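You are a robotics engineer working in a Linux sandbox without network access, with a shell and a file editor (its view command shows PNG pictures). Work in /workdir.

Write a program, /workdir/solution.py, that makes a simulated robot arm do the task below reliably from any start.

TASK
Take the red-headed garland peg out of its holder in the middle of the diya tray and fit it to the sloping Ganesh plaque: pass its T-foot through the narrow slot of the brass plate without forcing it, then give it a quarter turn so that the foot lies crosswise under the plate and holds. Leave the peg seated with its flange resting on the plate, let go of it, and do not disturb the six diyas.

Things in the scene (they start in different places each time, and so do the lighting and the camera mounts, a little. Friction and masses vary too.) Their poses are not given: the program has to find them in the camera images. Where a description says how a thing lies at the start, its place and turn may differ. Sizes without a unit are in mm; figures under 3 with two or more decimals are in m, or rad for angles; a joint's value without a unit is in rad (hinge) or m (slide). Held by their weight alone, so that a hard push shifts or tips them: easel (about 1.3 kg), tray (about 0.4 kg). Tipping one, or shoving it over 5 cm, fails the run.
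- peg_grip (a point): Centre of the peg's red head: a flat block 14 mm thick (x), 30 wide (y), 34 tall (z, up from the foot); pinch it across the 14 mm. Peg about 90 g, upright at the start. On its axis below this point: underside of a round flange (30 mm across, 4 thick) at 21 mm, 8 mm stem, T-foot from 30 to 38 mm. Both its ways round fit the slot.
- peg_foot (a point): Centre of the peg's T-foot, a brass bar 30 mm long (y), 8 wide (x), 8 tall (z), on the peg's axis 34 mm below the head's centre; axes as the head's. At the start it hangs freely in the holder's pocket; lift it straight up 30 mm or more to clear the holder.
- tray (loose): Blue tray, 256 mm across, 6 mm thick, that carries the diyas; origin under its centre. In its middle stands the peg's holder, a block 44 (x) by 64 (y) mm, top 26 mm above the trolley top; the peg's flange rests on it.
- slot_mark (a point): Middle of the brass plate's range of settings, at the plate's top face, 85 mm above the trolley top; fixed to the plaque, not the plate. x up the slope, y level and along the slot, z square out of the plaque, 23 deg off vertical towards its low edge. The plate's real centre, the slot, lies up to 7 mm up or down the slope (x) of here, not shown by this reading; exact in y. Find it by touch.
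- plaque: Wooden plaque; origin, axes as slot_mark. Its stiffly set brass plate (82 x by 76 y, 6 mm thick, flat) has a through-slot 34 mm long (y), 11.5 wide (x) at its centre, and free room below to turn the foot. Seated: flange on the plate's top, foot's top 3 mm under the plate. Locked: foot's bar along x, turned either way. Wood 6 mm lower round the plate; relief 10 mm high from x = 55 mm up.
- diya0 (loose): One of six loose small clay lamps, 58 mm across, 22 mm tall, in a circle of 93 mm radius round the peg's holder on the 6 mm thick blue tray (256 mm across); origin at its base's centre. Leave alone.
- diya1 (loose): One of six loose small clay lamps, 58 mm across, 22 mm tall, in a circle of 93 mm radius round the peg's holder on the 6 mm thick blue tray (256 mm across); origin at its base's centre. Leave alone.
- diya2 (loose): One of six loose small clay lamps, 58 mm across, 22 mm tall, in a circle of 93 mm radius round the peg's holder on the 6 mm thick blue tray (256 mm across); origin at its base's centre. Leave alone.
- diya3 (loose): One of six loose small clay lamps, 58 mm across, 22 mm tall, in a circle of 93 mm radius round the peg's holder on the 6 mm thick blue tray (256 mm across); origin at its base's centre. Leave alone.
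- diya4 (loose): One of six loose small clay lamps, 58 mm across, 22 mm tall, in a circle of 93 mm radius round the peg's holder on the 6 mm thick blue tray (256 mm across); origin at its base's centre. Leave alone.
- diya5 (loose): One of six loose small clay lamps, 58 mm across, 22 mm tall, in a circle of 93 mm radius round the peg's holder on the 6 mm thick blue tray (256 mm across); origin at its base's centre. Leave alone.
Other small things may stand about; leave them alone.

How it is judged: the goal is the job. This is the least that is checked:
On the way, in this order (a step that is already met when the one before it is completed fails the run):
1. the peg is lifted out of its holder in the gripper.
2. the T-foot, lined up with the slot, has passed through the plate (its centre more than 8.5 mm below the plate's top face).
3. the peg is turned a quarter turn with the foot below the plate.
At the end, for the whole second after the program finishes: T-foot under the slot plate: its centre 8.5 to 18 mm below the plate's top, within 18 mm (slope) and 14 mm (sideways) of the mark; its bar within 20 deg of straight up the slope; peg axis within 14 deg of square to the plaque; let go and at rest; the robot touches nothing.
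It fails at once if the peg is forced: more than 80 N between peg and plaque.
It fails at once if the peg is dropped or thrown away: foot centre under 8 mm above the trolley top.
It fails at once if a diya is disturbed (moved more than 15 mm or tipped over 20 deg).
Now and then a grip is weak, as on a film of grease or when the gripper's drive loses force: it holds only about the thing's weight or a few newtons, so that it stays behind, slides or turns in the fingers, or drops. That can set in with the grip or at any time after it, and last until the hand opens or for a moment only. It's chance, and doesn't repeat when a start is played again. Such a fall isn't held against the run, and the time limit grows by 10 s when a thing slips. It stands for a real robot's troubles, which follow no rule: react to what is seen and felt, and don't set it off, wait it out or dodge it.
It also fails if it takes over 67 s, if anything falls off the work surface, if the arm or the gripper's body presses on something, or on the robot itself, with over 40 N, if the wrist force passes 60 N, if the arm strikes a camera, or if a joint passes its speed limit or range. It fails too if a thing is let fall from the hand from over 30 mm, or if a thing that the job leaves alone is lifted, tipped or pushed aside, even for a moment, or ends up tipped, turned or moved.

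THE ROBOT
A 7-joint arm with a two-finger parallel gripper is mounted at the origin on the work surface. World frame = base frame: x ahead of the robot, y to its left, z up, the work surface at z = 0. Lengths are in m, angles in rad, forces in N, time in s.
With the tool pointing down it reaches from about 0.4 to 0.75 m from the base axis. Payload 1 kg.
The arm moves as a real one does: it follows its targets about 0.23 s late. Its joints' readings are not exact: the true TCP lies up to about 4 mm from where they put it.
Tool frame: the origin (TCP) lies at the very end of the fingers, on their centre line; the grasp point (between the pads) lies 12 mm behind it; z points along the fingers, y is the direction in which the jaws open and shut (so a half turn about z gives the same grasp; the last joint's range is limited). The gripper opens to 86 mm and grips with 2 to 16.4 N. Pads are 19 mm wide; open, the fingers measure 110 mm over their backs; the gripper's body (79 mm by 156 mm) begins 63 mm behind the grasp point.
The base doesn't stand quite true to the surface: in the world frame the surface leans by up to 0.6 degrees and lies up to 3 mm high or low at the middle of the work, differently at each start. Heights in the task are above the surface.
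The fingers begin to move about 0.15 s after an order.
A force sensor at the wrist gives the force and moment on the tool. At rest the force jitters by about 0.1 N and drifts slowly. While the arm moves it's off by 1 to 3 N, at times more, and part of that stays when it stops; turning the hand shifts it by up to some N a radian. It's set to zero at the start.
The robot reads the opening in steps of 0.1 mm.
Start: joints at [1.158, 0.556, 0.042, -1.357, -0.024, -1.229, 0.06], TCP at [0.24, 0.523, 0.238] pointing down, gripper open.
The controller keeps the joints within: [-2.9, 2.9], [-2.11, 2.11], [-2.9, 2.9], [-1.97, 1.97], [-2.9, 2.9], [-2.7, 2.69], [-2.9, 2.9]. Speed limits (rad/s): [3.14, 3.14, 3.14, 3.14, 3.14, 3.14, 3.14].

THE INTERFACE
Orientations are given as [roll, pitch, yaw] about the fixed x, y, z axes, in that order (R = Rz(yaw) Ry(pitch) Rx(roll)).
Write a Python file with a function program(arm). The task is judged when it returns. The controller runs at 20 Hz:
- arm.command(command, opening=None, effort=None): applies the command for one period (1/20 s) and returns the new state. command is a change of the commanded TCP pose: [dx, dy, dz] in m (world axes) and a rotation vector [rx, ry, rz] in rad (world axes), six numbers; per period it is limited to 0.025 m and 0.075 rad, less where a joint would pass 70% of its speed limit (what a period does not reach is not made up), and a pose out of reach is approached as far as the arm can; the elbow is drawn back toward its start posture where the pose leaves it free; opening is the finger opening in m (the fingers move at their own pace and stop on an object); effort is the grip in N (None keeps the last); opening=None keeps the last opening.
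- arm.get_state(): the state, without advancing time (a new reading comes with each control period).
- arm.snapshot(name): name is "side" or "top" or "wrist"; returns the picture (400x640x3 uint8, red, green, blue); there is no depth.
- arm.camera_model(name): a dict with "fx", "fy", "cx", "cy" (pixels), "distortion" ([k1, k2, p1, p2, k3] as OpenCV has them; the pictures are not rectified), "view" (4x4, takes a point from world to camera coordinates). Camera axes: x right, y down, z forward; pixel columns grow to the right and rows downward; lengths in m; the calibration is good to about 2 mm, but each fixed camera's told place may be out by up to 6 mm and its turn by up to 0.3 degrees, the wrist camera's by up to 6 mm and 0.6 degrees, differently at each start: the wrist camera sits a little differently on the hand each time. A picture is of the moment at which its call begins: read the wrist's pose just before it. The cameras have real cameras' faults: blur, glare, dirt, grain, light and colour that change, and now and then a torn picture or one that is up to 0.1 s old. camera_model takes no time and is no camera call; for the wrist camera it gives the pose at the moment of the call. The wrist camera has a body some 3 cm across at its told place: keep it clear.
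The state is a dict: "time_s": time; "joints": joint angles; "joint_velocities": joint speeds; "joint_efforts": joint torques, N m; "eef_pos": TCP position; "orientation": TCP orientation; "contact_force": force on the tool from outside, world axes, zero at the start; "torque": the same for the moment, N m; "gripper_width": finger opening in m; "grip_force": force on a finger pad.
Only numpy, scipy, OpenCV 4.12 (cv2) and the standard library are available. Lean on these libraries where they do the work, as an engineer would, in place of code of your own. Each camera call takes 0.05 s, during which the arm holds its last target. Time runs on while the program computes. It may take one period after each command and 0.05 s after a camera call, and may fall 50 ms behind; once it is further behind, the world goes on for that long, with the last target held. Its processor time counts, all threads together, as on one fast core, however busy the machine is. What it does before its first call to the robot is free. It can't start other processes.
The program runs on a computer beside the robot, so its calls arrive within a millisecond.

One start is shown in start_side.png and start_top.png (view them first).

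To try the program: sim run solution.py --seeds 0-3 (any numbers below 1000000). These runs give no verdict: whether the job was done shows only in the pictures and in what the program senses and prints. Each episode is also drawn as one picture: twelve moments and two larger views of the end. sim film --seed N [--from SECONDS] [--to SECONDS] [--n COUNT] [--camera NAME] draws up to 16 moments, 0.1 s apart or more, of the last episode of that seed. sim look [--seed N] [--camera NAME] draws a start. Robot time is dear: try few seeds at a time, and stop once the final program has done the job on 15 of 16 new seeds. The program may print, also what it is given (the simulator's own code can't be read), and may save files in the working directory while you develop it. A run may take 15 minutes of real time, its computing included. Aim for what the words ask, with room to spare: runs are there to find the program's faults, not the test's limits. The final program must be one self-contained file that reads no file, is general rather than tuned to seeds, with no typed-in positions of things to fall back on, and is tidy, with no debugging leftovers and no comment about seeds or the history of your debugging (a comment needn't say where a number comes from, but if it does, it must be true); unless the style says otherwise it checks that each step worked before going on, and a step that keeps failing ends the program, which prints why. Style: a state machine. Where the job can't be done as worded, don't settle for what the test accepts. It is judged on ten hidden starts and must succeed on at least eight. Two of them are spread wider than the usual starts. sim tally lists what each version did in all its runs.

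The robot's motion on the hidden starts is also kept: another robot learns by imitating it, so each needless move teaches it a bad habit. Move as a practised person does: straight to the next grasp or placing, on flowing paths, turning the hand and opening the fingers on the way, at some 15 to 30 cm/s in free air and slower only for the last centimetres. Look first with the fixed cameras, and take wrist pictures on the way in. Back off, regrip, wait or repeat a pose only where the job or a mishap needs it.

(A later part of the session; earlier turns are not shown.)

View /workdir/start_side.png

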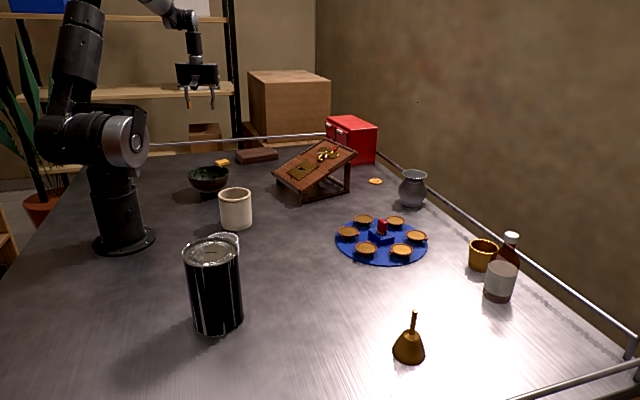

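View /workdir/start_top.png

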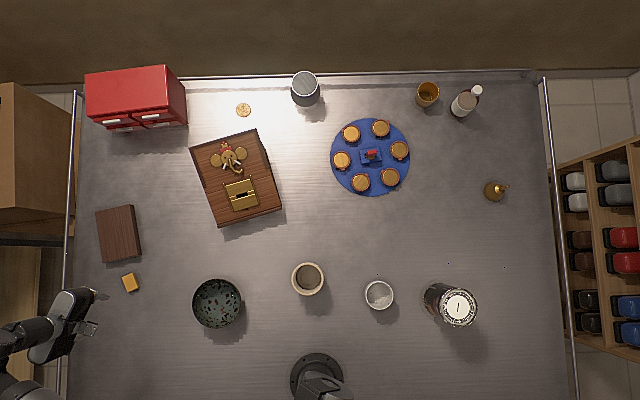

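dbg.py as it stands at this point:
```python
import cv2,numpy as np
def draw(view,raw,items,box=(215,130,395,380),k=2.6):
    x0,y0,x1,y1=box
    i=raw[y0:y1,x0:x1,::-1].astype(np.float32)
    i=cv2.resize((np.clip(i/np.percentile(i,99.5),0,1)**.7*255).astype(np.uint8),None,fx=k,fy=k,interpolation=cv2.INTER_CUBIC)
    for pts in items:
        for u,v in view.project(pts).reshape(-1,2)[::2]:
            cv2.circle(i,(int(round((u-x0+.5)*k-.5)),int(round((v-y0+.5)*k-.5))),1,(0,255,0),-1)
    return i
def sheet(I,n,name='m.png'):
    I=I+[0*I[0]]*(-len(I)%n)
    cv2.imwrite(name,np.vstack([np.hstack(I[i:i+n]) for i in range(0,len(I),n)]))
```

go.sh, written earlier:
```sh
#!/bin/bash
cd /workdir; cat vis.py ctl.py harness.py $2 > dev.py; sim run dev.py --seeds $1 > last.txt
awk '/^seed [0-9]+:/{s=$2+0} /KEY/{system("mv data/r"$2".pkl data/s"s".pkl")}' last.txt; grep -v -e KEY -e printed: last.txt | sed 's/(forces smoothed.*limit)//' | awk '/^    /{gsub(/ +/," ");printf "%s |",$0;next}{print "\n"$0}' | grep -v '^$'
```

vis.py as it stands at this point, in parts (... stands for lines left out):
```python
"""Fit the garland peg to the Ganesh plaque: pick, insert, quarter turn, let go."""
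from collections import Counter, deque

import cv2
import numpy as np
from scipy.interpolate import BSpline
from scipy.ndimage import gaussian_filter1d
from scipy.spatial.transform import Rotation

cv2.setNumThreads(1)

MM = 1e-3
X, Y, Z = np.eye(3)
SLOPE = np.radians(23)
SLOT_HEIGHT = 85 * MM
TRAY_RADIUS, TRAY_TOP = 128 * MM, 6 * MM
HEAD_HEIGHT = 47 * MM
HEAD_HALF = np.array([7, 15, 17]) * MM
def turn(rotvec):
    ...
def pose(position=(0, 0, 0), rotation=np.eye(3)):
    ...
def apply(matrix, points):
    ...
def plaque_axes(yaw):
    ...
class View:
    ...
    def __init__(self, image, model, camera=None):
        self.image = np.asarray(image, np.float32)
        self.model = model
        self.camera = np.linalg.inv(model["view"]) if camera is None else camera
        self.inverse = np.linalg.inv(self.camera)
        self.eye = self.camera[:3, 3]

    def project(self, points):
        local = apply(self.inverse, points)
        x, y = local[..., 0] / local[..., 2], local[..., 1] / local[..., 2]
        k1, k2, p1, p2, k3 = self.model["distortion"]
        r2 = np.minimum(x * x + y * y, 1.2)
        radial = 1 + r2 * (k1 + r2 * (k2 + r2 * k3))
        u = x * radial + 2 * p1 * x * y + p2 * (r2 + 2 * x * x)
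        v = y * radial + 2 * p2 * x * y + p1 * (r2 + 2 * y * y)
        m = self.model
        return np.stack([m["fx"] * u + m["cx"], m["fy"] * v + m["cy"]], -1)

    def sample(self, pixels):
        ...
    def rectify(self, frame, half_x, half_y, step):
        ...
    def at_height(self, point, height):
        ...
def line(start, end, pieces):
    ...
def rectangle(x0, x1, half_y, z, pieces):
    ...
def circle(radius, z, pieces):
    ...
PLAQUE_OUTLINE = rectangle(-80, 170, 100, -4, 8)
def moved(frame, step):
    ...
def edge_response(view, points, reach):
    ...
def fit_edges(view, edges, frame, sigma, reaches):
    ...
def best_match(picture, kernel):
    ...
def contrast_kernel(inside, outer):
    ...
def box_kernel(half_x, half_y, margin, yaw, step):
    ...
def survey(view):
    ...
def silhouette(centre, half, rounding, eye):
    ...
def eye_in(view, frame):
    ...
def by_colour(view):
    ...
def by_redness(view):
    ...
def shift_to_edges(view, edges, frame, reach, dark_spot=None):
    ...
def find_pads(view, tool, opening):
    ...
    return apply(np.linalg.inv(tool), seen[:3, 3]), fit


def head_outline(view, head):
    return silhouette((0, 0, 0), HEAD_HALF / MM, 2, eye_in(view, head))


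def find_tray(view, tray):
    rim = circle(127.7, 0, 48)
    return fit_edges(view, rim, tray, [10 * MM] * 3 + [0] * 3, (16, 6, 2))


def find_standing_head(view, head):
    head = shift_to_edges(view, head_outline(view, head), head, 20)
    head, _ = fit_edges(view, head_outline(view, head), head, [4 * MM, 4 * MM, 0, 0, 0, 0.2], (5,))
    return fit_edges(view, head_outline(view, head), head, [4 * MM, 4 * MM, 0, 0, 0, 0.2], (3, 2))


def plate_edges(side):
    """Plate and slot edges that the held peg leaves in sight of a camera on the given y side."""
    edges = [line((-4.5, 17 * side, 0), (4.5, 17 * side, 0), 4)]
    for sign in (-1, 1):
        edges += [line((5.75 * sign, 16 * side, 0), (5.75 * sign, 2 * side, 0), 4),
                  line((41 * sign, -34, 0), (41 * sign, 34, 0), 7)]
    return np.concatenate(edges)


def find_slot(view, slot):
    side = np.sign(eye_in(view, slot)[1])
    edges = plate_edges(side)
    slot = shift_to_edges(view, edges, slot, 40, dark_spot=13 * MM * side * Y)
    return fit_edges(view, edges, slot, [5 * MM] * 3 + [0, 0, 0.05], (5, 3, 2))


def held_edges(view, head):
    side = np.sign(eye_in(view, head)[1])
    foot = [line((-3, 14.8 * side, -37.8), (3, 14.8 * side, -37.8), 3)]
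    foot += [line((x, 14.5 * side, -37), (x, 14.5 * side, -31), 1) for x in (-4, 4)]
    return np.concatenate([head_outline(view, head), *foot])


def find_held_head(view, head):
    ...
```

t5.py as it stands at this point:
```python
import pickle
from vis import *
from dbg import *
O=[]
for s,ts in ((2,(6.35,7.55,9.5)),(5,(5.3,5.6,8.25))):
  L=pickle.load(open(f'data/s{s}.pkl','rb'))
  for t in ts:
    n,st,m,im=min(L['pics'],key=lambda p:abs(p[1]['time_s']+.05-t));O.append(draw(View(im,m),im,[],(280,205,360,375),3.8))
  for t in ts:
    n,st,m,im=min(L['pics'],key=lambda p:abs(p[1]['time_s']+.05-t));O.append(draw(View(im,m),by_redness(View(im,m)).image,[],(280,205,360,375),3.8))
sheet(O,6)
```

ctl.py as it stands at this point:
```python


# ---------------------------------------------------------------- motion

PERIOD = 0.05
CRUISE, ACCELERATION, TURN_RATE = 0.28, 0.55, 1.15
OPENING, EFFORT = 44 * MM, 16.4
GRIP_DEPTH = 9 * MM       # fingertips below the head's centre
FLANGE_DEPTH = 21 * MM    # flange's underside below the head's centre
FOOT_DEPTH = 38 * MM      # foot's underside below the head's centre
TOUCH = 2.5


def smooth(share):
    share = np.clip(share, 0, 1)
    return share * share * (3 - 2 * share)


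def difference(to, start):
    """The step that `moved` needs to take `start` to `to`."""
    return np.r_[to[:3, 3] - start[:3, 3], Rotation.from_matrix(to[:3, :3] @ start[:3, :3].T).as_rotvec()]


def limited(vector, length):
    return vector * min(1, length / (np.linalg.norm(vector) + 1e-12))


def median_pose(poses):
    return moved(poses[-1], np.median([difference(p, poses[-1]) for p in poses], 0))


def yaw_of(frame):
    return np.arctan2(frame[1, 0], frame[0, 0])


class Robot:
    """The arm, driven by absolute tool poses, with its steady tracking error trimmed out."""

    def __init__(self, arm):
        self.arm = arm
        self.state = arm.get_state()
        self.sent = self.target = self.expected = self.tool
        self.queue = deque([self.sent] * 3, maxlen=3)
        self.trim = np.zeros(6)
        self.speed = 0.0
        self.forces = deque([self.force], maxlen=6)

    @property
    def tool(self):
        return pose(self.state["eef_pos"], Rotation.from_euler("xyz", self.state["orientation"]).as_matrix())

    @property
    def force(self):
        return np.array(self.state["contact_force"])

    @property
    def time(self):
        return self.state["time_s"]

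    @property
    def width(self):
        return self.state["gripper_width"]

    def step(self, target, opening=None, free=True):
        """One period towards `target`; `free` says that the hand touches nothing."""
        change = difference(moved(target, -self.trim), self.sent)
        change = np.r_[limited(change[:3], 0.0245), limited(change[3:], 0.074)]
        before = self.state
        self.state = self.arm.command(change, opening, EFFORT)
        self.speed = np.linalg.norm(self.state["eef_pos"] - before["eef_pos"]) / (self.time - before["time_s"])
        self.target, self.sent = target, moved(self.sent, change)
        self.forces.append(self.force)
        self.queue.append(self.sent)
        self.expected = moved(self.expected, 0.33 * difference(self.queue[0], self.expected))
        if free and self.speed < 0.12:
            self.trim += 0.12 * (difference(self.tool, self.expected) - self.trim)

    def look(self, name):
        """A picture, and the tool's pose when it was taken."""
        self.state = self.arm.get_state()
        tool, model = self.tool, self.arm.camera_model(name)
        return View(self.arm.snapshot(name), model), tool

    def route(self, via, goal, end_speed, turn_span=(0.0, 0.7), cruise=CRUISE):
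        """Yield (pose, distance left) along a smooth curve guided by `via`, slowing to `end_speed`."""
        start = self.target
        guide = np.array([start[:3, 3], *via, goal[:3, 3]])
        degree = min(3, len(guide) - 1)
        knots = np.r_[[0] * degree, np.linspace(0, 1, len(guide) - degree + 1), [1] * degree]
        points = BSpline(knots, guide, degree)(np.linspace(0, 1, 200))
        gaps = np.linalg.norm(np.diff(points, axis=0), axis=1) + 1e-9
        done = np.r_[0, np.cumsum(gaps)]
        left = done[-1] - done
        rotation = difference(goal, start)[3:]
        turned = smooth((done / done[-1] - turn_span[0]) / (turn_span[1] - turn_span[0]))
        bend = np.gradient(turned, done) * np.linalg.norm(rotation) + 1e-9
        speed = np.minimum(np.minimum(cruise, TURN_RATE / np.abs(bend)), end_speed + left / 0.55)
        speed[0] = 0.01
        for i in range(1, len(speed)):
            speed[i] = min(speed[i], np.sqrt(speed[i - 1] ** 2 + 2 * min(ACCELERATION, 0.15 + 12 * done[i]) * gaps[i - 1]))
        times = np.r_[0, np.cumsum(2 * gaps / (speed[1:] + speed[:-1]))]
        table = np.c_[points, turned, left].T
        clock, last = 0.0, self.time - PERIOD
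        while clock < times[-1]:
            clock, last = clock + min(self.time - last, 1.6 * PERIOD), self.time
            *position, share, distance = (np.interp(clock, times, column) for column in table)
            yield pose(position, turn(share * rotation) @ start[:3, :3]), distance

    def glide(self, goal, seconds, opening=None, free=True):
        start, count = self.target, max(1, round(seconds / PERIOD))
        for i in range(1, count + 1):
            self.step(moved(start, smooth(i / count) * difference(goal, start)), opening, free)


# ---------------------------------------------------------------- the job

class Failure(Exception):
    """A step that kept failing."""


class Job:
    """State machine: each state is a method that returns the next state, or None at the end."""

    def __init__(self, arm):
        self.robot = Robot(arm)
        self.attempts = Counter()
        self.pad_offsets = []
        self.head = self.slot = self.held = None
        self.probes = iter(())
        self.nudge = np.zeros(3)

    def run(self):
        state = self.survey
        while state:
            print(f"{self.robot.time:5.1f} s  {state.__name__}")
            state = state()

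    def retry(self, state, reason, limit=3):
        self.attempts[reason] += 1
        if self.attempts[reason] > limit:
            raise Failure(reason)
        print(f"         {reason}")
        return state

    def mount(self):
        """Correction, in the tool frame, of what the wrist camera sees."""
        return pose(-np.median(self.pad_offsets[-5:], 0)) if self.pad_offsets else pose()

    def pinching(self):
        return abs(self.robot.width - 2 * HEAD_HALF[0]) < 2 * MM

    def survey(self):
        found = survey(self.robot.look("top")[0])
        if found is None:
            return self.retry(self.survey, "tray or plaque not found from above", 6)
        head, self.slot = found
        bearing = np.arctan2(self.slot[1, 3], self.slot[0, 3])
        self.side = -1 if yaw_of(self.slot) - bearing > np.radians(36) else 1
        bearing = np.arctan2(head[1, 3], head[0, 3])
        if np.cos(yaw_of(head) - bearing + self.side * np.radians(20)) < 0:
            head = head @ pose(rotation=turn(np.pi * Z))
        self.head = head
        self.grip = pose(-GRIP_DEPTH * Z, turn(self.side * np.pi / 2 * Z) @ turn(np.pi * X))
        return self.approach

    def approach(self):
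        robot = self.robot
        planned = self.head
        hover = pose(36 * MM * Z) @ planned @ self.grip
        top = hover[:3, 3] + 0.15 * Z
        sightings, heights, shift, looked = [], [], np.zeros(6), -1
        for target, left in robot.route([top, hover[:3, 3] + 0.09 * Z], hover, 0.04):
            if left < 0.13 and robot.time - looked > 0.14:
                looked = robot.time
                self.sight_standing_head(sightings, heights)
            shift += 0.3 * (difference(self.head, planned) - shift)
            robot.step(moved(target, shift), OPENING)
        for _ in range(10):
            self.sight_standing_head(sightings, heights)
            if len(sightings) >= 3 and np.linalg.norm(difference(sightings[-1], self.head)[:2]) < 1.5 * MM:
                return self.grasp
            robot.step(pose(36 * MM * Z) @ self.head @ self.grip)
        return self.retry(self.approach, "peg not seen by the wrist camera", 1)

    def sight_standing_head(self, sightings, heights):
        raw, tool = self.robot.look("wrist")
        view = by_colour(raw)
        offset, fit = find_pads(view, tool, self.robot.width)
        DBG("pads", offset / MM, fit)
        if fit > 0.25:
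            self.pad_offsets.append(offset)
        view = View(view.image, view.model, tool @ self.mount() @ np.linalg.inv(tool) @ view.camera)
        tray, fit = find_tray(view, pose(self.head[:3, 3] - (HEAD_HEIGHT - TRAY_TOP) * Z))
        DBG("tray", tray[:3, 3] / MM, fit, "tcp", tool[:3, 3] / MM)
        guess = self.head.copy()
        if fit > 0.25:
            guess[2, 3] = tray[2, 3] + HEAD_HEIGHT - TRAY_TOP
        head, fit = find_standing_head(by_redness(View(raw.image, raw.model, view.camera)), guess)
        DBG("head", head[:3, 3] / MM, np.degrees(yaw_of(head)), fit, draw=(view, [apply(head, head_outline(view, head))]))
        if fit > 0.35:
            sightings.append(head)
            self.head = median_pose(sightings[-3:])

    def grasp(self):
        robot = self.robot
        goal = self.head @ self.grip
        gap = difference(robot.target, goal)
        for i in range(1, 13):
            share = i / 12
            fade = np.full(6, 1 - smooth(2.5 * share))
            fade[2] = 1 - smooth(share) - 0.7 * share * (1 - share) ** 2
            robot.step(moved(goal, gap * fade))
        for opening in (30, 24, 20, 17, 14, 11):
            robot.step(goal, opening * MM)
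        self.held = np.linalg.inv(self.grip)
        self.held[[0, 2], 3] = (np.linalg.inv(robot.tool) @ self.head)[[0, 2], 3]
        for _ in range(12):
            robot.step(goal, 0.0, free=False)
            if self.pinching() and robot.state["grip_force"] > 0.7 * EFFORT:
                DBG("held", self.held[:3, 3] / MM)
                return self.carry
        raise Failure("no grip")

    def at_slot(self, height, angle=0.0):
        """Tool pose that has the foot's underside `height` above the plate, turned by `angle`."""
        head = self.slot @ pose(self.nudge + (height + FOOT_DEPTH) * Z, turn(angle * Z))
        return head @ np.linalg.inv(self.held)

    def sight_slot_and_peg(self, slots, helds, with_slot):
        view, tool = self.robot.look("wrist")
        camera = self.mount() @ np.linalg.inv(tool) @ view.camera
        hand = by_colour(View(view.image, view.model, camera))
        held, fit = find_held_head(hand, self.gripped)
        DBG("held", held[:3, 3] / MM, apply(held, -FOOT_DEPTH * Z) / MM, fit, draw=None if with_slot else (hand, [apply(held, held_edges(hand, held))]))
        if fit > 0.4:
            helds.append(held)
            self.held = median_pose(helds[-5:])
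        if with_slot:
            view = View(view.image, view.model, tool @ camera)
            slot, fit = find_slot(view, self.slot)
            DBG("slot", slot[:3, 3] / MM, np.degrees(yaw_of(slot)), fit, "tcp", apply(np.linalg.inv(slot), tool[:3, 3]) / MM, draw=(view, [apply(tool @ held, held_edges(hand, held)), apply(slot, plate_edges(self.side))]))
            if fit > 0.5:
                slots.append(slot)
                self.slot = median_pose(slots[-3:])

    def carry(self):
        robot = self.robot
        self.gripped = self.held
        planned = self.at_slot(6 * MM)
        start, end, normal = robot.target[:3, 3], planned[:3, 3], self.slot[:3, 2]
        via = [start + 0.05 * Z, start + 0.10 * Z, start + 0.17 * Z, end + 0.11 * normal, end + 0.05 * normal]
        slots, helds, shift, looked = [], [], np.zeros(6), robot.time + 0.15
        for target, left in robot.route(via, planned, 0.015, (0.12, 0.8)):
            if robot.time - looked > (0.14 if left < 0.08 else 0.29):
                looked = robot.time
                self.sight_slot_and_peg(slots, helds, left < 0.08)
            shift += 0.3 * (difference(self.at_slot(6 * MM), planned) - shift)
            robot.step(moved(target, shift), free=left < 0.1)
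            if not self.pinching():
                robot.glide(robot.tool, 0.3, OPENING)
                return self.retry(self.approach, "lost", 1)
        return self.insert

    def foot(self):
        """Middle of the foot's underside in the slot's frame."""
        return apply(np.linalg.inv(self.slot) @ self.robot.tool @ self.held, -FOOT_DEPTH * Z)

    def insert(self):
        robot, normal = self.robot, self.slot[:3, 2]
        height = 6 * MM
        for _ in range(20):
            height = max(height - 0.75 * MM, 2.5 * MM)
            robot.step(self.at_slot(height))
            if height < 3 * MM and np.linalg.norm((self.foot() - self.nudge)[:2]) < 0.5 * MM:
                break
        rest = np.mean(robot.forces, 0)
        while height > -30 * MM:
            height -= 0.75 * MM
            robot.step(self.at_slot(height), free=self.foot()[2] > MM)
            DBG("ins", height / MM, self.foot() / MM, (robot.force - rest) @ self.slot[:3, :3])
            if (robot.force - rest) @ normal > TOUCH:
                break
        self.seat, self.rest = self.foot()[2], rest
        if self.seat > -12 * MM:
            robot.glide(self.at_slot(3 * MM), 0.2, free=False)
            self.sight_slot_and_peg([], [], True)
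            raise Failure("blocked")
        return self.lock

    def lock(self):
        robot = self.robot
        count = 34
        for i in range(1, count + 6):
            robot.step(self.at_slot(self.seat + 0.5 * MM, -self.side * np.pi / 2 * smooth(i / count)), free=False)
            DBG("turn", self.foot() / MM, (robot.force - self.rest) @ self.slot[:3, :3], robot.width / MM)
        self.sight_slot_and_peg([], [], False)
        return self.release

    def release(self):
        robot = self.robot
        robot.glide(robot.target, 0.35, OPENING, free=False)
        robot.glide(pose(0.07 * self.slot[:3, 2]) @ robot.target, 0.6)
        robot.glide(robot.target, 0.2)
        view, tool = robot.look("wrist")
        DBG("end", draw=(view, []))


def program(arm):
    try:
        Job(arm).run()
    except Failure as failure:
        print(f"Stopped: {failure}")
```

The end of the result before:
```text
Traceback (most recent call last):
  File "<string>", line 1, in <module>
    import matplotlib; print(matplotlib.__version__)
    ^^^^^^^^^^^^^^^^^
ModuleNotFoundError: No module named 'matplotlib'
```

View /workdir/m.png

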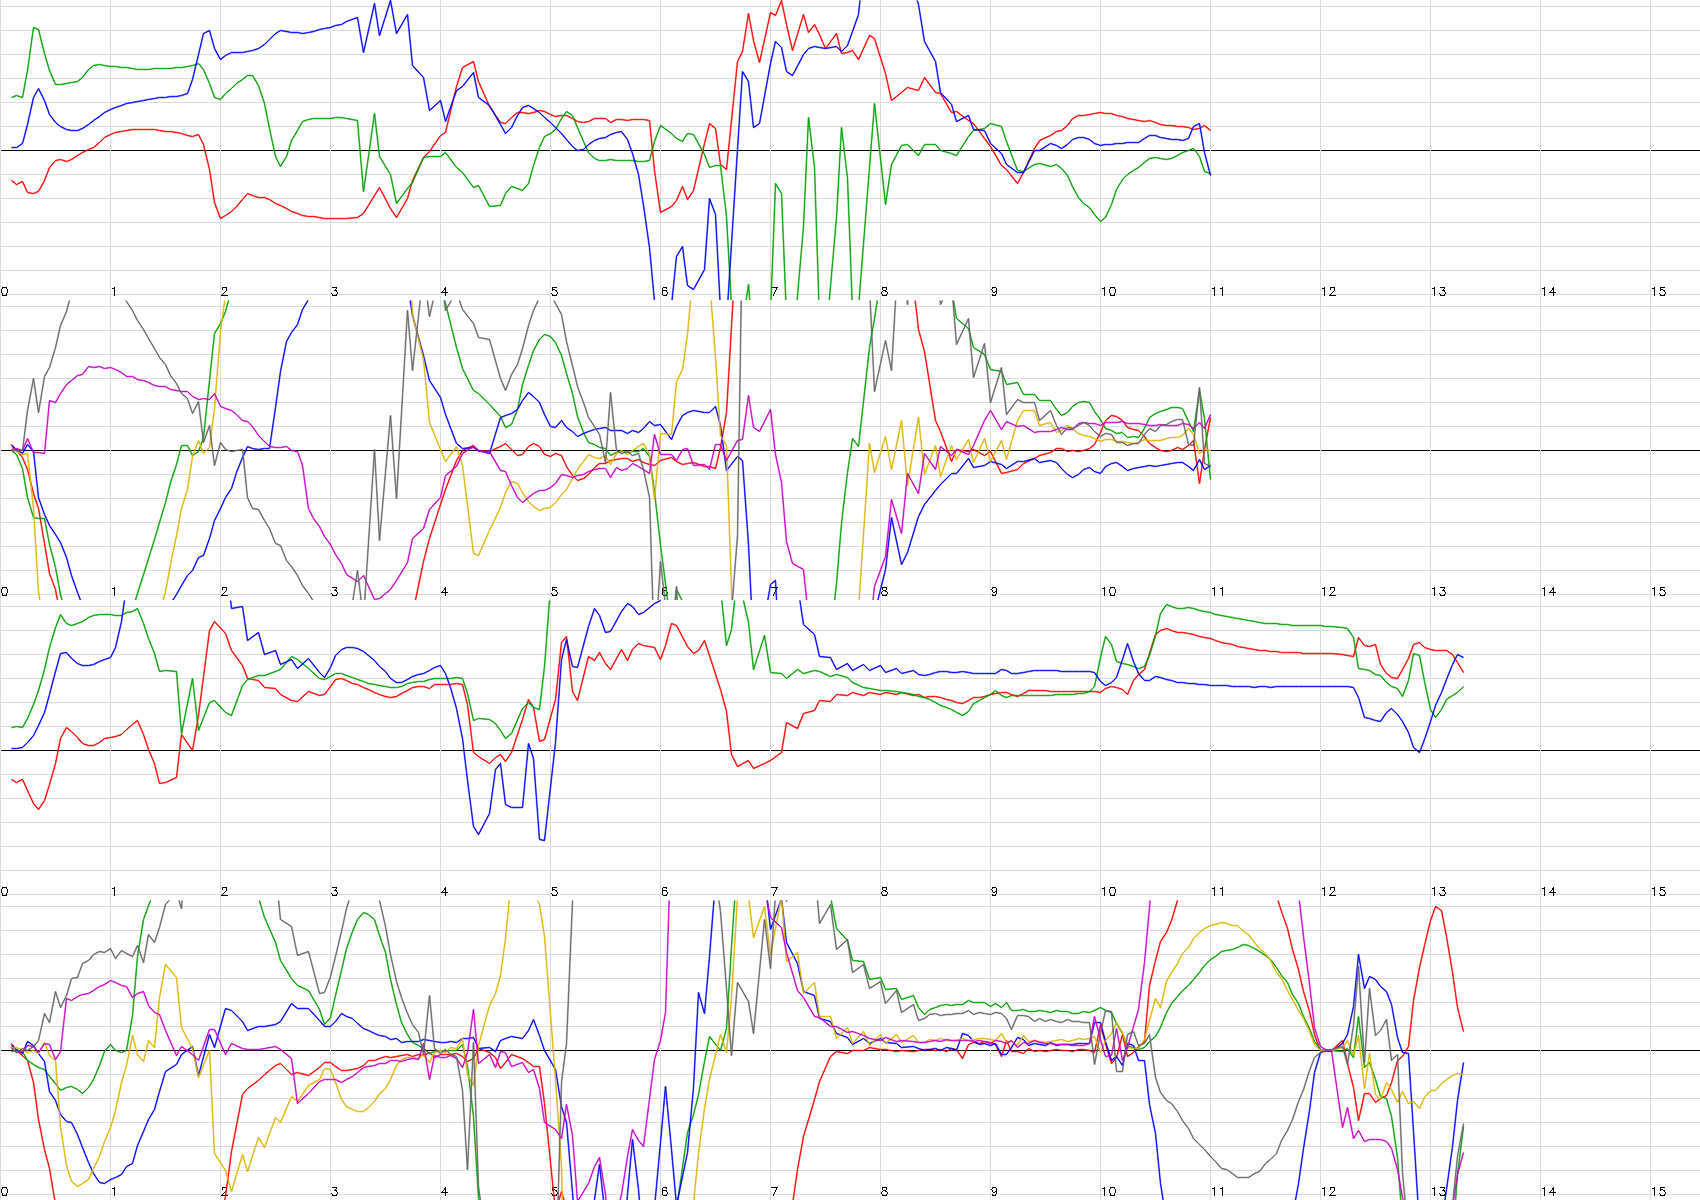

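```bash
cd /workdir; python3 - <<'E'
s=open('vis.py').read()
s=s[:s.index('def held_edges')]
s=s.replace('''    def project(self''','''    def carried(self, motion):
        """The same picture with the camera's pose transformed by `motion`."""
        return View(self.image, self.model, motion @ self.camera)

    def project(self''')
s=s.replace("line((-4.5, 17 * side, 0), (4.5, 17 * side, 0), 4)","line((-4.5, 17.3 * side, 0), (4.5, 17.3 * side, 0), 4)")
a=s.index('def find_standing_head');b=s.index('def plate_edges')
s=s[:a]+'''def find_standing_head(view, guess):
    """The head of a peg whose flange rests on the same face as the guess's does."""
    view, head = by_redness(view).carried(np.linalg.inv(guess)), pose()
    head = shift_to_edges(view, head_outline(view, head), head, 24)
    head = pose(view.at_height(head[:3, 3], 0))
    for reaches in ((5,), (3, 2)):
        head, fit = fit_edges(view, head_outline(view, head), head, [4 * MM, 4 * MM, 0, 0, 0, 0.2], reaches)
    return guess @ head, fit * stands_out_red(view, head)


'''+s[b:]
s=s.replace('''def find_tray''','''def red_contrast(view, head):
    """Redness just inside the head's outline, less that just outside it."""
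    outline = view.project(apply(head, head_outline(view, head)))
    along = outline[:, -1] - outline[:, 0]
    normal = along[:, ::-1] * [1, -1] / np.linalg.norm(along, axis=1, keepdims=True)
    normal *= np.sign(np.sum(normal * (outline[:, 2] - view.project(head[:3, 3])), 1, keepdims=True))
    return np.mean(view.sample(outline - 4 * normal[:, None]) - view.sample(outline + 4 * normal[:, None]))


def stands_out_red(view, head):
    return red_contrast(view, head) > 0.06


def find_tray''')
s+='''def find_held_head(view, last):
    """The head between the pads, tried where it was and where it may have slid to (tool frame)."""
    view = by_redness(view)
    start = max((pose(slide * MM * Z) @ last for slide in range(-12, 25, 3)), key=lambda head: red_contrast(view, head))
    head, fit = fit_edges(view, head_outline(view, start), start, [1 * MM, 1 * MM, 4 * MM, 0, 0, 0], (6, 3))
    return head, fit * stands_out_red(view, head)


def find_foot_end(view, head, side):
    """How much farther out than expected the foot's near end shows against the dark slot.

    The view and the head are in the slot's frame. None if the slot is not behind that end.
    """
    end = apply(head, np.array([0, 14.9 * side, -37.2]) * MM)
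    behind = view.at_height(end, 0)
    if abs(behind[0]) > 3 * MM or not -7 * MM < side * behind[1] < 12 * MM:
        return None
    along = np.arange(15.5, -13, -0.2) * MM * side
    across = behind[0] / 2 + np.linspace(-2, 2, 9) * MM
    strip = along[:, None, None] * Y + across[:, None] * X
    rise = gaussian_filter1d(view.sample(view.project(strip))[..., 0].mean(1), 2.5, order=1)
    peaks, _ = find_peaks(rise, height=0.35 * rise.max())
    if not len(peaks):
        return None
    return side * (view.at_height(along[peaks[0]] * Y, end[2])[1] - end[1])
'''
s=s.replace("from scipy.spatial","from scipy.signal import find_peaks\nfrom scipy.spatial")
open('vis.py','w').write(s)
E
cat > t6.py <<'E'
import pickle,sys,time
from vis import *
np.set_printoptions(precision=1,suppress=True,linewidth=200);inv=np.linalg.inv
for s in sys.argv[1:]:
  L=pickle.load(open(f'data/s{s}.pkl','rb'))
  off=np.median([a[1] for t,a,d in L['dbg'] if a[0]=='pads'][-5:],0)*MM
  t0,h=[(t,a[1]) for t,a,d in L['dbg'] if a[0]=='held'][0];held=pose(h*MM,(turn(Z*np.pi/2)@turn(X*np.pi)).T);print(h)
  a=[a for t,a,d in L['dbg'] if a[0]=='slot'][-3];slot=pose(a[1]*MM,plaque_axes(np.radians(a[2])))
  for n,st,m,im in L['pics']:
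    if st['time_s']<t0:continue
    T=pose(st['eef_pos'],Rotation.from_euler('xyz',st['orientation']).as_matrix());t=time.process_time()
    v=View(im,m).carried(pose(-off)@inv(T));hh,f=find_held_head(v,held);t=time.process_time()-t
    e=find_foot_end(v.carried(inv(slot)@T),inv(slot)@T@held,1)
    print('%.2f'%st['time_s'],hh[:3,3]/MM,'%.2f %.2f'%(f,red_contrast(by_redness(v),hh)),v.project(hh[:3,3])-v.project(held[:3,3]),e and round(e/MM,2),'%.3f'%t)
E
python3 t6.py 2 5
```

```text
[ 0.4  0.  -7.6]
6.00 [-0.4  0.1 -7.4] 0.72 0.49 [0.3 1.5] None 0.036
6.30 [-0.7  0.  -6.3] 0.67 0.50 [0.2 0.5] None 0.022
6.60 [-0.2  0.3 -7.5] 0.56 0.51 [0.7 1.1] None 0.019
6.90 [-0.1  0.3 -7.9] 0.44 0.46 [0.8 1.4] None 0.018
7.20 [ 0.1  0.2 -8.1] 0.33 0.47 [0.4 1.3] None 0.017
7.50 [-0.6  0.2 -7.6] 0.56 0.52 [0.4 2.1] None 0.019
7.80 [-0.2  0.2 -7.7] 0.56 0.51 [0.5 1.5] None 0.020
7.95 [-0.5  0.2 -7.3] 0.61 0.52 [0.6 1.6] None 0.020
8.10 [-0.3  0.2 -8. ] 0.67 0.52 [0.6 1.9] None 0.020
8.25 [-0.2  0.2 -8. ] 0.67 0.52 [0.5 1.9] None 0.017
8.40 [-0.   0.2 -8. ] 0.61 0.53 [0.6 1.6] None 0.020
8.55 [ 0.   0.2 -8.1] 0.67 0.53 [0.6 1.5] None 0.018
8.70 [-0.2  0.2 -7.8] 0.61 0.53 [0.6 1.6] 1.34 0.018
8.85 [-0.   0.2 -7.5] 0.61 0.52 [0.5 0.8] 1.29 0.020
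9.00 [-0.3  0.2 -7.2] 0.56 0.52 [0.6 1. ] 1.4 0.021
9.15 [-0.9  0.2 -6.6] 0.72 0.51 [0.6 1.3] 1.35 0.020
9.30 [-0.5  0.2 -7. ] 0.61 0.51 [0.5 1.1] 1.34 0.019
9.45 [-0.7  0.2 -6.8] 0.72 0.51 [0.6 1.3] 1.31 0.019
11.00 [-0.7  0.2 -6.7] 0.72 0.50 [0.6 1. ] None 0.021
[-0.2  0.  -7.3]
4.35 [ 0.1  0.3 -6.9] 0.44 0.49 [ 0.8 -1.1] None 0.015
4.65 [ 0.5  0.4 -8. ] 0.56 0.47 [ 1.  -0.6] None 0.014
4.95 [ 0.1  0.4 -8.2] 0.61 0.38 [0.9 0.4] None 0.014
5.25 [ 0.1  0.8 -8.1] 0.72 0.44 [1.9 0.4] None 0.014
5.55 [-0.3  0.4 -7.8] 0.44 0.52 [0.9 0.8] None 0.014
5.85 [-0.2  0.6 -8.6] 0.61 0.58 [1.5 1.6] None 0.015
6.15 [-0.   0.5 -9.5] 0.44 0.53 [1.2 2.5] None 0.014
6.45 [-0.6  0.4 -7.9] 0.61 0.62 [0.9 1.7] None 0.014
6.70 [ -0.1   0.3 -10. ] 0.56 0.50 [0.6 3.3] None 0.015
6.85 [-0.3  0.4 -8.6] 0.61 0.59 [1.  1.9] None 0.014
7.00 [-0.6  0.2 -8.3] 0.72 0.58 [0.4 2.2] None 0.014
7.15 [-0.8  0.1 -8.1] 0.72 0.57 [0.3 2.2] None 0.014
7.30 [-0.9  0.2 -7.8] 0.72 0.56 [0.4 2.2] None 0.015
7.45 [-1.   0.1 -7.2] 0.50 0.48 [0.2 1.5] 0.71 0.015
7.60 [-1.2  0.  -6.9] 0.67 0.46 [0.1 1.8] 0.72 0.014
7.75 [-0.3  0.2 -9.4] 0.50 0.48 [0.5 3. ] 0.78 0.014
7.90 [-1.   0.1 -7.7] 0.50 0.51 [0.2 2.2] 0.81 0.014
8.05 [-0.9  0.1 -7.3] 0.61 0.50 [0.2 1.6] 0.62 0.014
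8.20 [-0.9  0.3 -7.7] 0.67 0.51 [0.8 2. ] 0.67 0.014
12.10 [-0.6 -0.6 14.5] 0.50 0.19 [ -0.4 -23.5] None 0.014
13.30 [-0.1 -0.4 10.9] 0.50 0.22 [ -0.1 -20.9] 8.69 0.014
```

```bash
cd /workdir; python3 - <<'E'
s=open('vis.py').read()
a=s.index('    return np.mean(view.sample(outline - 4');b=s.index('def find_tray')
s=s[:a]+'''    contrast = np.mean(view.sample(outline - 4 * normal[:, None]) - view.sample(outline + 4 * normal[:, None]), (1, 2))
    return np.array([contrast.mean(), contrast[np.argsort(outline[:, 2, 1])[:3]].mean()])


def stands_out_red(view, head):
    return red_contrast(view, head).min() > 0.05


'''+s[b:]
s=s.replace('less that just outside it."""','less that just outside: all round, and at the flange."""')
s=s.replace('''    start = max((pose(slide * MM * Z) @ last for slide in range(-12, 25, 3)), key=lambda head: red_contrast(view, head))
''','''    starts = [pose(slide * MM * Z) @ last for slide in range(-18, 25, 3)]
    start = max(starts, key=lambda head: red_contrast(view, head).sum())
''')
open('vis.py','w').write(s)
s=open('ctl.py').read()
s=s[:s.index('# ---------------------------------------------------------------- the job')]
s=s.replace('''opening=None, free=True):
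        """One period towards `target`; `free` says that the hand touches nothing."""''','''opening=None, trim_gain=0.0):
        """One period towards `target`; give a `trim_gain` only while the hand touches nothing."""''')
s=s.replace('''        if free and self.speed < 0.12:
            self.trim += 0.12 *''','''        if self.speed < 0.1:
            self.trim += trim_gain *''')
s=s.replace("left / 0.55","left / 0.45").replace("turn_span=(0.0, 0.7), cruise=CRUISE","turn_span=(0.0, 0.7)").replace("np.minimum(cruise,","np.minimum(CRUISE,")
s=s.replace("seconds, opening=None, free=True","seconds, opening=None").replace("start)), opening, free)","start)), opening)")
s=s.replace("min(ACCELERATION, 0.15 + 12 * done[i])","min(ACCELERATION, 0.25 + 12 * done[i])")
s+='''# ---------------------------------------------------------------- the job

class Failure(Exception):
    """A step that kept failing."""


class Job:
    """State machine: each state is a method that returns the next state, or None at the end.

    survey -> approach -> grasp -> carry -> insert -> lock -> release -> inspect,
    with feel_for_slot, put_back and look_for_peg for when a step does not work.
    """

    def __init__(self, arm):
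        self.robot = Robot(arm)
        self.attempts = Counter()
        self.side = 1             # the side of the peg (its +y or -y) that the wrist camera is on
        self.grip = None          # the tool's pose in the head's frame for a grasp
        self.head = None          # the head's pose where the peg stands
        self.holder = None        # the head's pose with the peg in the middle of its holder
        self.slot = None          # the slot's centre on the plate's top face
        self.held = None          # the head's pose in the tool frame
        self.in_slot = False
        self.pad_offsets = []
        self.foot_ends = []
        self.slip_sightings = 0
        self.nudge = np.zeros(3)  # correction of the slot's place found by touch
        self.height = 0.0         # commanded height of the foot's underside over the plate
        self.angle = 0.0          # the peg's turn in the slot
        self.rest = np.zeros(3)   # the force reading with nothing touched

    def run(self):
        state = self.survey
        while state:
            print(f"{self.robot.time:5.1f} s  {state.__name__}")
            state = state()

    def retry(self, state, reason, limit=3):
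        self.attempts[reason] += 1
        if self.attempts[reason] > limit:
            raise Failure(reason)
        print(f"         {reason}")
        return state

    # ---- sensing

    def pinching(self):
        return abs(self.robot.width - 2 * HEAD_HALF[0]) < 2.5 * MM

    def firm(self):
        return self.robot.state["grip_force"] > 0.6 * EFFORT

    def wrist_view(self):
        """A wrist picture, its camera's place corrected by where the pads were seen, and the tool's pose."""
        view, tool = self.robot.look("wrist")
        return view.carried(pose(-tool[:3, :3] @ self.pad_offset())), tool

    def pad_offset(self):
        return np.median(self.pad_offsets[-7:], 0) if self.pad_offsets else np.zeros(3)

    def sight_standing_peg(self, sightings):
        view, tool = self.wrist_view()
        guess = self.head.copy()
        if not self.in_slot:
            colour = by_colour(view)
            if self.held is None:
                before = self.pad_offset()
                offset, fit = find_pads(colour, tool @ pose(-before), self.robot.width)
                DBG("pads", offset / MM, fit)
                if fit > 0.24:
                    self.pad_offsets.append(offset)
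                change = pose(tool[:3, :3] @ (before - self.pad_offset()))
                view, colour = view.carried(change), colour.carried(change)
            tray, fit = find_tray(colour, pose(self.holder[:3, 3] - (HEAD_HEIGHT - TRAY_TOP) * Z))
            DBG("tray", tray[:3, 3] / MM, fit, "tcp", tool[:3, 3] / MM)
            if fit > 0.25:
                self.holder[:3, 3] = tray[:3, 3] + (HEAD_HEIGHT - TRAY_TOP) * Z
                guess[:3, 3] = self.holder[:3, 3]
        head, fit = find_standing_head(view, guess)
        DBG("head", head[:3, 3] / MM, np.degrees(yaw_of(head)), fit, draw=(view, [apply(head, head_outline(view, head))]))
        if fit > 0.4:
            sightings.append(head)
            self.head = median_pose(sightings[-3:])

    def sight_held_peg(self, view, tool):
        """Follow the peg in the fingers; True once two pictures running show that it has slid."""
        hand = view.carried(np.linalg.inv(tool))
        held, fit = find_held_head(hand, self.held)
        slide = np.linalg.norm(hand.project(held[:3, 3]) - hand.project(self.held[:3, 3]))
        DBG("held", held[:3, 3] / MM, fit, slide, draw=(hand, [apply(held, head_outline(hand, held))]))
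        if fit > 0.3:
            self.slip_sightings = self.slip_sightings + 1 if slide > 5 else 0
            if self.slip_sightings >= 2:
                self.held, self.foot_ends = held, []
                return True
        return False

    def sight_slot(self, view, tool, sightings):
        slot, fit = find_slot(view, self.slot)
        DBG("slot", slot[:3, 3] / MM, np.degrees(yaw_of(slot)), fit, "tcp", apply(np.linalg.inv(slot), tool[:3, 3]) / MM)
        if fit < 0.55:
            return
        sightings.append(slot)
        self.slot = median_pose(sightings[-3:])
        to_slot = np.linalg.inv(slot)
        end = find_foot_end(view.carried(to_slot), to_slot @ tool @ self.held, self.side)
        DBG("foot", end and end / MM)
        if end is not None:
            self.foot_ends.append(end)
        if len(self.foot_ends) >= 2 and min(np.abs(self.foot_ends[-2:])) > 3.5 * MM:
            swing = self.side * self.foot_ends[-1] / FOOT_DEPTH
            self.held, self.foot_ends = self.held @ pose(rotation=turn(swing * X)), []

    def tip_height(self):
        return apply(np.linalg.inv(self.slot), self.robot.tool[:3, 3])[2]

    def foot(self):
        """Middle of the foot's underside in the slot's frame."""
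        return apply(np.linalg.inv(self.slot) @ self.robot.tool @ self.held, self.foot_on_head())

    def foot_on_head(self):
        outward = np.median(self.foot_ends[-3:]) if self.foot_ends else 0.0
        return self.side * outward * Y - FOOT_DEPTH * Z

    def press(self):
        return (self.robot.force - self.rest) @ self.slot[:3, 2]

    # ---- planning

    def at_slot(self, height, angle=0.0):
        """Tool pose that has the foot's underside `height` above the plate, turned by `angle`."""
        foot = self.slot @ pose(self.nudge + height * Z, turn(angle * Z))
        return foot @ pose(-self.foot_on_head()) @ np.linalg.inv(self.held)

    def over_plaque(self, via, goal, raised, clearance):
        """`via` with the points listed in `raised` lifted until the way clears the plaque."""
        via = np.array(via)
        for _ in range(12):
            way = curve([self.robot.target[:3, 3], *via, goal[:3, 3]])
            x, y, z = apply(np.linalg.inv(self.slot), way).T
            above = (np.abs(x - 0.045) < 0.17) & (np.abs(y) < 0.14) & (np.hypot(x, y) > 0.03)
            if np.all(z[above] > clearance):
                break
            via[raised, 2] += 0.01
        return via

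    # ---- states

    def survey(self):
        found = survey(self.robot.look("top")[0])
        if found is None:
            return self.retry(self.survey, "tray or plaque not found from above", 6)
        head, self.slot = found
        # Of the two grasps a half turn apart, take the one that keeps the last joint in range.
        self.side = -1 if yaw_of(self.slot) - bearing_of(self.slot) > np.radians(40) else 1
        if np.cos(yaw_of(head) - bearing_of(head) + self.side * np.radians(15)) < 0:
            head = head @ pose(rotation=turn(np.pi * Z))
        self.head, self.holder = head, head.copy()
        self.grip = pose(-GRIP_DEPTH * Z, turn(self.side * np.pi / 2 * Z) @ turn(np.pi * X))
        return self.approach

    def approach(self):
        """Come in over the standing peg, correcting its pose from wrist pictures on the way."""
        robot, planned, up = self.robot, self.head, self.head[:3, 2]
        hover = pose(HOVER * up) @ planned @ self.grip
        away = np.linalg.norm(apply(np.linalg.inv(planned), robot.target[:3, 3])[:2])
        sightings, shift, looked = [], np.zeros(6), 0.0
        if away > 8 * MM or (robot.target - hover)[:3, 3] @ up > 0:
            via = [hover[:3, 3] + min(away, rise) * up for rise in (0.13, 0.08)]
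            for target, left in robot.route(self.over_plaque(via, hover, [0], 0.045), hover, 0.045):
                if left < 0.11 and robot.time - looked > 0.14:
                    looked = robot.time
                    self.sight_standing_peg(sightings)
                shift += 0.3 * (difference(self.head, planned) - shift)
                robot.step(moved(target, shift), OPENING, 0.1)
        for _ in range(12):
            if len(sightings) >= 3 and np.linalg.norm(difference(sightings[-1], self.head)[:3]) < 2.5 * MM:
                return self.grasp
            self.sight_standing_peg(sightings)
            robot.step(robot.target, OPENING)
        return self.retry(self.look_for_peg, "peg not seen standing where it was expected", 2)

    def grasp(self):
        robot, goal, up = self.robot, self.head @ self.grip, self.head[:3, 2]
        gap = difference(robot.target, goal)
        drop = np.r_[(gap[:3] @ up) * up, 0, 0, 0]
        self.rest = np.mean(robot.forces, 0)
        openings = [OPENING] * 11 + [mm * MM for mm in (32, 26, 22, 19, 16, 13)]
        for i, opening in enumerate(openings, 1):
            share = min(i / 12, 1)
            to_go = 1 - smooth(share) - 0.8 * share * (1 - share) ** 2
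            robot.step(moved(goal, to_go * drop + (1 - smooth(3 * share)) * (gap - drop)), opening, 0.12)
            if (robot.force - self.rest) @ up > 6:
                robot.glide(pose(HOVER * up) @ goal, 0.6, OPENING)
                return self.retry(self.approach, "fingers met something on the way down")
        for _ in range(10):
            robot.step(goal, 0.0)
            if self.pinching() and self.firm():
                self.held, self.foot_ends, self.slip_sightings = np.linalg.inv(self.grip), [], 0
                self.held[[0, 2], 3] = (np.linalg.inv(robot.tool) @ self.head)[[0, 2], 3]
                DBG("held", self.held[:3, 3] / MM, robot.trim / MM)
                return self.lock if self.in_slot else self.carry
        robot.glide(goal, 0.35, OPENING)
        return self.retry(self.approach, "no firm grip on the head")

    def carry(self):
        """Lift the peg and bring it over the slot, watching the peg and then the slot."""
        robot, normal = self.robot, self.slot[:3, 2]
        self.height, self.nudge = 5 * MM, np.zeros(3)
        planned = self.at_slot(self.height)
        start, end = robot.target[:3, 3], planned[:3, 3]
        via = [start + 0.04 * Z, start + 0.08 * Z, start + 0.14 * Z, end + 0.09 * normal, end + 0.05 * normal]
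        sightings, shift, looked = [], np.zeros(6), robot.time + 0.2
        for target, left in robot.route(self.over_plaque(via, planned, [2, 3], 0.065), planned, 0.02, (0.13, 0.85)):
            slid, near = False, left < 0.06
            if robot.time - looked > (0.14 if near or self.slip_sightings else 0.29):
                looked = robot.time
                view, tool = self.wrist_view()
                slid = self.sight_held_peg(view, tool)
                if near:
                    self.sight_slot(view, tool, sightings)
            shift += 0.35 * (difference(self.at_slot(self.height), planned) - shift)
            robot.step(moved(target, shift), trim_gain=0.03 * near)
            if not self.pinching():
                return self.retry(self.look_for_peg, "peg slipped out of the fingers")
            if (slid or not self.firm()) and np.linalg.norm((robot.tool - self.holder)[:2, 3]) < 15 * MM:
                return self.retry(self.put_back, "grip gave way on lifting")
        for _ in range(12):
            if len(sightings) >= 2:
                return self.insert
            robot.step(self.at_slot(30 * MM))
            self.sight_slot(*self.wrist_view(), sightings)
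        raise Failure("slot not seen by the wrist camera")

    def insert(self):
        """Lower the peg square to the plate until it touches, and tell the flange from the foot."""
        robot, waited = self.robot, 0
        while self.tip_height() > 0 and self.height > -50 * MM:
            foot = self.foot()
            clear = foot[2] > 3 * MM and not self.attempts["foot landed on the plate"]
            if clear:
                self.rest = np.mean(robot.forces, 0)
            if clear and self.height < 3 * MM and np.hypot(*foot[:2]) > 1.1 * MM and waited < 10:
                waited += 1
            else:
                self.height -= INSERT_SPEED * PERIOD
            robot.step(self.at_slot(self.height), trim_gain=0.05 * clear)
            DBG("ins", self.height / MM, self.foot() / MM, (robot.force - self.rest) @ self.slot[:3, :3])
            if not self.pinching():
                return self.retry(self.look_for_peg, "peg slipped out of the fingers")
            if self.press() > TOUCH and robot.speed < 0.6 * INSERT_SPEED or self.press() > 3 * TOUCH:
                break
        else:
            raise Failure("no plate felt under the peg")
        robot.step(self.at_slot(self.foot()[2] - 0.5 * MM))
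        DBG("touch", self.foot() / MM, self.tip_height() / MM, waited, self.foot_on_head() / MM)
        # With the foot on the plate the flange would keep the fingertips 21 mm up.
        if self.tip_height() < 17 * MM:
            return self.lock
        for _ in range(2):
            self.sight_held_peg(*self.wrist_view())
        if self.foot()[2] < -11 * MM:
            return self.lock
        return self.retry(self.feel_for_slot, "foot landed on the plate", 4)

    def feel_for_slot(self):
        """Slide the foot lightly over the plate in a widening spiral until it sinks in."""
        robot, centre = self.robot, self.nudge
        surface = self.foot()[2]
        self.height, phase = surface - 0.5 * MM, 0.0
        while phase < 7 * np.pi:
            radius = 2.2 * MM * phase / (2 * np.pi)
            phase += 0.5 * MM / max(radius, 1.5 * MM)
            self.nudge = centre + radius * np.array([np.cos(phase), np.sin(phase), 0])
            self.height += np.clip(0.12 * (self.press() - TOUCH), -0.3, 0.3) * MM
            robot.step(self.at_slot(self.height))
            DBG("feel", self.height / MM, self.nudge / MM, self.foot() / MM, (robot.force - self.rest) @ self.slot[:3, :3])
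            if not self.pinching():
                return self.retry(self.look_for_peg, "peg slipped out of the fingers")
            if self.foot()[2] < surface - 1.5 * MM:
                self.nudge = self.foot() * [1, 1, 0]
                return self.insert
        raise Failure("slot not found by touch")

    def lock(self):
        """Turn the peg crosswise about its own axis with the flange resting lightly on the plate."""
        robot, self.in_slot = self.robot, True
        start = yaw_of(np.linalg.inv(self.slot) @ robot.tool @ self.held)
        sweep = -self.side * np.pi / 2 - start
        seat = self.height = self.foot()[2]
        count = int(1.5 * abs(sweep) / 1.4 / PERIOD) + 1
        for i in range(1, count + 5):
            force = (robot.force - self.rest) @ self.slot[:3, :3]
            self.nudge[:2] += 0.05 * MM * (force[:2] - np.clip(force[:2], -3, 3))
            self.height = np.clip(self.height + 0.04 * MM * (force[2] - 2), seat - MM, seat + 2 * MM)
            robot.step(self.at_slot(self.height, start + sweep * smooth(i / count)))
            DBG("turn", self.height / MM, self.foot() / MM, force, robot.width / MM)
        self.head = robot.tool @ self.held
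        self.head[:3, 3] = apply(self.slot, self.foot() * [1, 1, 0] + FLANGE_DEPTH * Z)
        if self.pinching() and not self.crosswise(self.head):
            return self.retry(self.lock, "quarter turn not completed", 2)
        return self.release

    def crosswise(self, head):
        return abs(head[:3, 1] @ self.slot[:3, 0]) > np.cos(np.radians(9))

    def release(self):
        robot = self.robot
        for _ in range(20):
            robot.step(robot.target, OPENING)
            if robot.width > 20 * MM:
                robot.glide(pose(0.06 * self.slot[:3, 2]) @ robot.target, 0.7)
                return self.inspect
        raise Failure("fingers did not open")

    def inspect(self):
        """Check by eye that the peg stayed seated and crosswise."""
        sightings = []
        for _ in range(8):
            self.sight_standing_peg(sightings)
            if len(sightings) == 3:
                break
        if not sightings:
            return self.retry(self.look_for_peg, "peg not seen in the slot", 1)
        x, y, _ = apply(np.linalg.inv(self.slot), self.head[:3, 3])
        DBG("end", x / MM, y / MM, np.degrees(yaw_of(np.linalg.inv(self.slot) @ self.head)))
        if abs(x) > 6 * MM or abs(y) > 10 * MM:
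            raise Failure("peg is not seated in the middle of the slot")
        if not self.crosswise(self.head):
            return self.retry(self.approach, "peg is not crosswise", 2)
        print("Peg seated, locked and let go.")
        return None

    def put_back(self):
        """Stand the peg in its holder again and open the hand for a fresh grip."""
        robot = self.robot
        goal = pose(self.holder[:3, 3], self.head[:3, :3]) @ np.linalg.inv(self.held)
        robot.step(robot.tool)
        over = np.r_[goal[:2, 3], robot.target[2, 3]]
        for target, _ in robot.route([over], goal, 0.03):
            robot.step(target)
            if not self.pinching():
                return self.look_for_peg
            if (robot.force - self.rest)[2] > 8:
                robot.step(robot.tool)
                break
        robot.glide(robot.target, 0.15)
        robot.glide(robot.target, 0.35, OPENING)
        return self.approach

    def look_for_peg(self):
        robot = self.robot
        robot.glide(pose(0.02 * Z) @ robot.tool, 0.4, OPENING)
        if np.linalg.norm((robot.tool - self.holder)[:2, 3]) < 20 * MM:
            return self.approach
        raise Failure("peg fell")


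def program(arm):
    try:
        Job(arm).run()
    except Failure as failure:
        print(f"Stopped: {failure}")
'''
s=s.replace('''        guide = np.array([start[:3, 3], *via, goal[:3, 3]])
        degree = min(3, len(guide) - 1)
        knots = np.r_[[0] * degree, np.linspace(0, 1, len(guide) - degree + 1), [1] * degree]
        points = BSpline(knots, guide, degree)(np.linspace(0, 1, 200))
''','''        points = curve([start[:3, 3], *via, goal[:3, 3]])
''').replace('''class Robot:''','''def bearing_of(frame):
    return np.arctan2(frame[1, 3], frame[0, 3])


def curve(guide):
    """Points along a smooth curve from the first guide point to the last, drawn towards the others."""
    degree = min(3, len(guide) - 1)
    knots = np.r_[[0] * degree, np.linspace(0, 1, len(guide) - degree + 1), [1] * degree]
    return BSpline(knots, np.array(guide), degree)(np.linspace(0, 1, 200))


class Robot:''').replace("TOUCH = 2.5\n","HOVER = 36 * MM           # above the grasp, with the fingertips just clear of the head\nINSERT_SPEED = 0.022\nTOUCH = 2.5               # N\n").replace("        self.angle = 0.0          # the peg's turn in the slot\n","")
open('ctl.py','w').write(s)
E
cat > summ.py <<'E'
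import sys,pickle
from vis import *
from dbg import *
np.set_printoptions(precision=1,suppress=True,linewidth=200);O=[]
for s in sys.argv[1:]:
    L=pickle.load(open(f'data/s{s}.pkl','rb'));D=L['dbg'];Q=np.array([l[2]['joints'] for l in L['log']])
    f=lambda a:' '.join(str(round(float(x),1) if isinstance(x,float) else x) for x in a)
    weak=[round(l[2]['time_s'],2) for l in L['log'] if .0132<l[2]['gripper_width']<.0142 and l[2]['grip_force']<9]
    print(s,'|'.join(f(a) for t,a,d in D if a[0] in('touch','end')),'|',*[f(a[:3]) for t,a,d in D if a[0]=='slot'][-1:],'q4 %.2f q6 %.2f q7 %.2f'%(Q[:,3].min(),Q[:,5].max(),abs(Q[:,6]).max()),'slide %.1f'%max([0]+[a[3] for t,a,d in D if a[0]=='held' and len(a)>3 and a[2]>.3]),weak[:1],weak[-1:])
    n,st,m,im=L['pics'][-1];i=draw(View(im,m),im,[],(200,110,430,340),1.4);cv2.putText(i,s,(3,15),0,.5,(255,255,255));O.append(i)
sheet(O,4)
E
./go.sh 2,12,113,157; python3 summ.py 2 12 113 157
```

View /workdir/m.png

```text
seed 2: ran (14.45 s)
  peaks : {'wrist_N': 11.25, 'joint_speed': 0.32}
 0.0 s survey | 0.0 s approach | 4.2 s grasp | 5.2 s carry | 8.6 s insert | 10.1 s lock | 12.0 s release | 12.9 s inspect | Peg seated, locked and let go. |
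seed 12: ran (13.65 s)
  peaks : {'wrist_N': 11.03, 'joint_speed': 0.35}
 0.0 s survey | 0.0 s approach | 3.2 s grasp | 4.3 s carry | 7.7 s insert | 9.3 s lock | 11.2 s release | 12.2 s inspect | Peg seated, locked and let go. |
seed 113: ran (15.4 s)
  peaks : {'wrist_N': 12.35, 'joint_speed': 0.45}
 0.0 s survey | 0.0 s approach | 4.0 s grasp | 5.0 s carry | 8.6 s insert | 10.4 s lock | 12.3 s release | 13.3 s inspect | peg not seen in the slot | 13.7 s look_for_peg | Stopped: peg fell |
seed 157: ran (14.5 s)
  peaks : {'wrist_N': 19.29, 'joint_speed': 0.51}
 0.0 s survey | 0.0 s approach | 3.1 s grasp | 4.2 s carry | 7.5 s insert | foot landed on the plate | 8.7 s feel_for_slot | 9.2 s insert | 10.0 s lock | 11.9 s release | 12.8 s inspect | Peg seated, locked and let go. |
seed 2 drawn, picture: /workdir/pics/film_9_2.png
seed 12 drawn, picture: /workdir/pics/film_9_12.png
seed 113 drawn, picture: /workdir/pics/film_9_113.png
seed 157 drawn, picture: /workdir/pics/film_9_157.png
4 run
2 touch [  2.2   0.4 -18.9] 10.6 2 [  0.    1.6 -38. ]|end 1.8 -2.5 -91.3 | slot [628.6 150.4  84.6] -14.3 q4 -1.69 q6 -0.42 q7 1.28 slide 1.2 [] []
12 touch [  1.1   1.4 -25.9] 10.8 0 [ -0.  -1. -38.]|end 2.1 1.0 -87.9 | slot [ 632.1 -197.9   87.8] -11.0 q4 -1.72 q6 -0.39 q7 1.69 slide 8.9 [] []
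113 touch [  0.5  -1.  -18.9] 10.6 10 [  0.    1.3 -38. ] | slot [449.7 242.5  88.9] 3.9 q4 -1.96 q6 -0.24 q7 1.44 slide 1.5 [] []
157 touch [ 0.   2.  -3.2] 27.0 10 [  0.   0. -38.]|touch [ -0.1   7.3 -18.6] 11.6 0 [  0.   0. -38.]|end 2.5 5.8 -92.8 | slot [ 462.1 -175.7   81.1] -10.6 q4 -1.97 q6 -0.44 q7 2.82 slide 4.2 [] []
```

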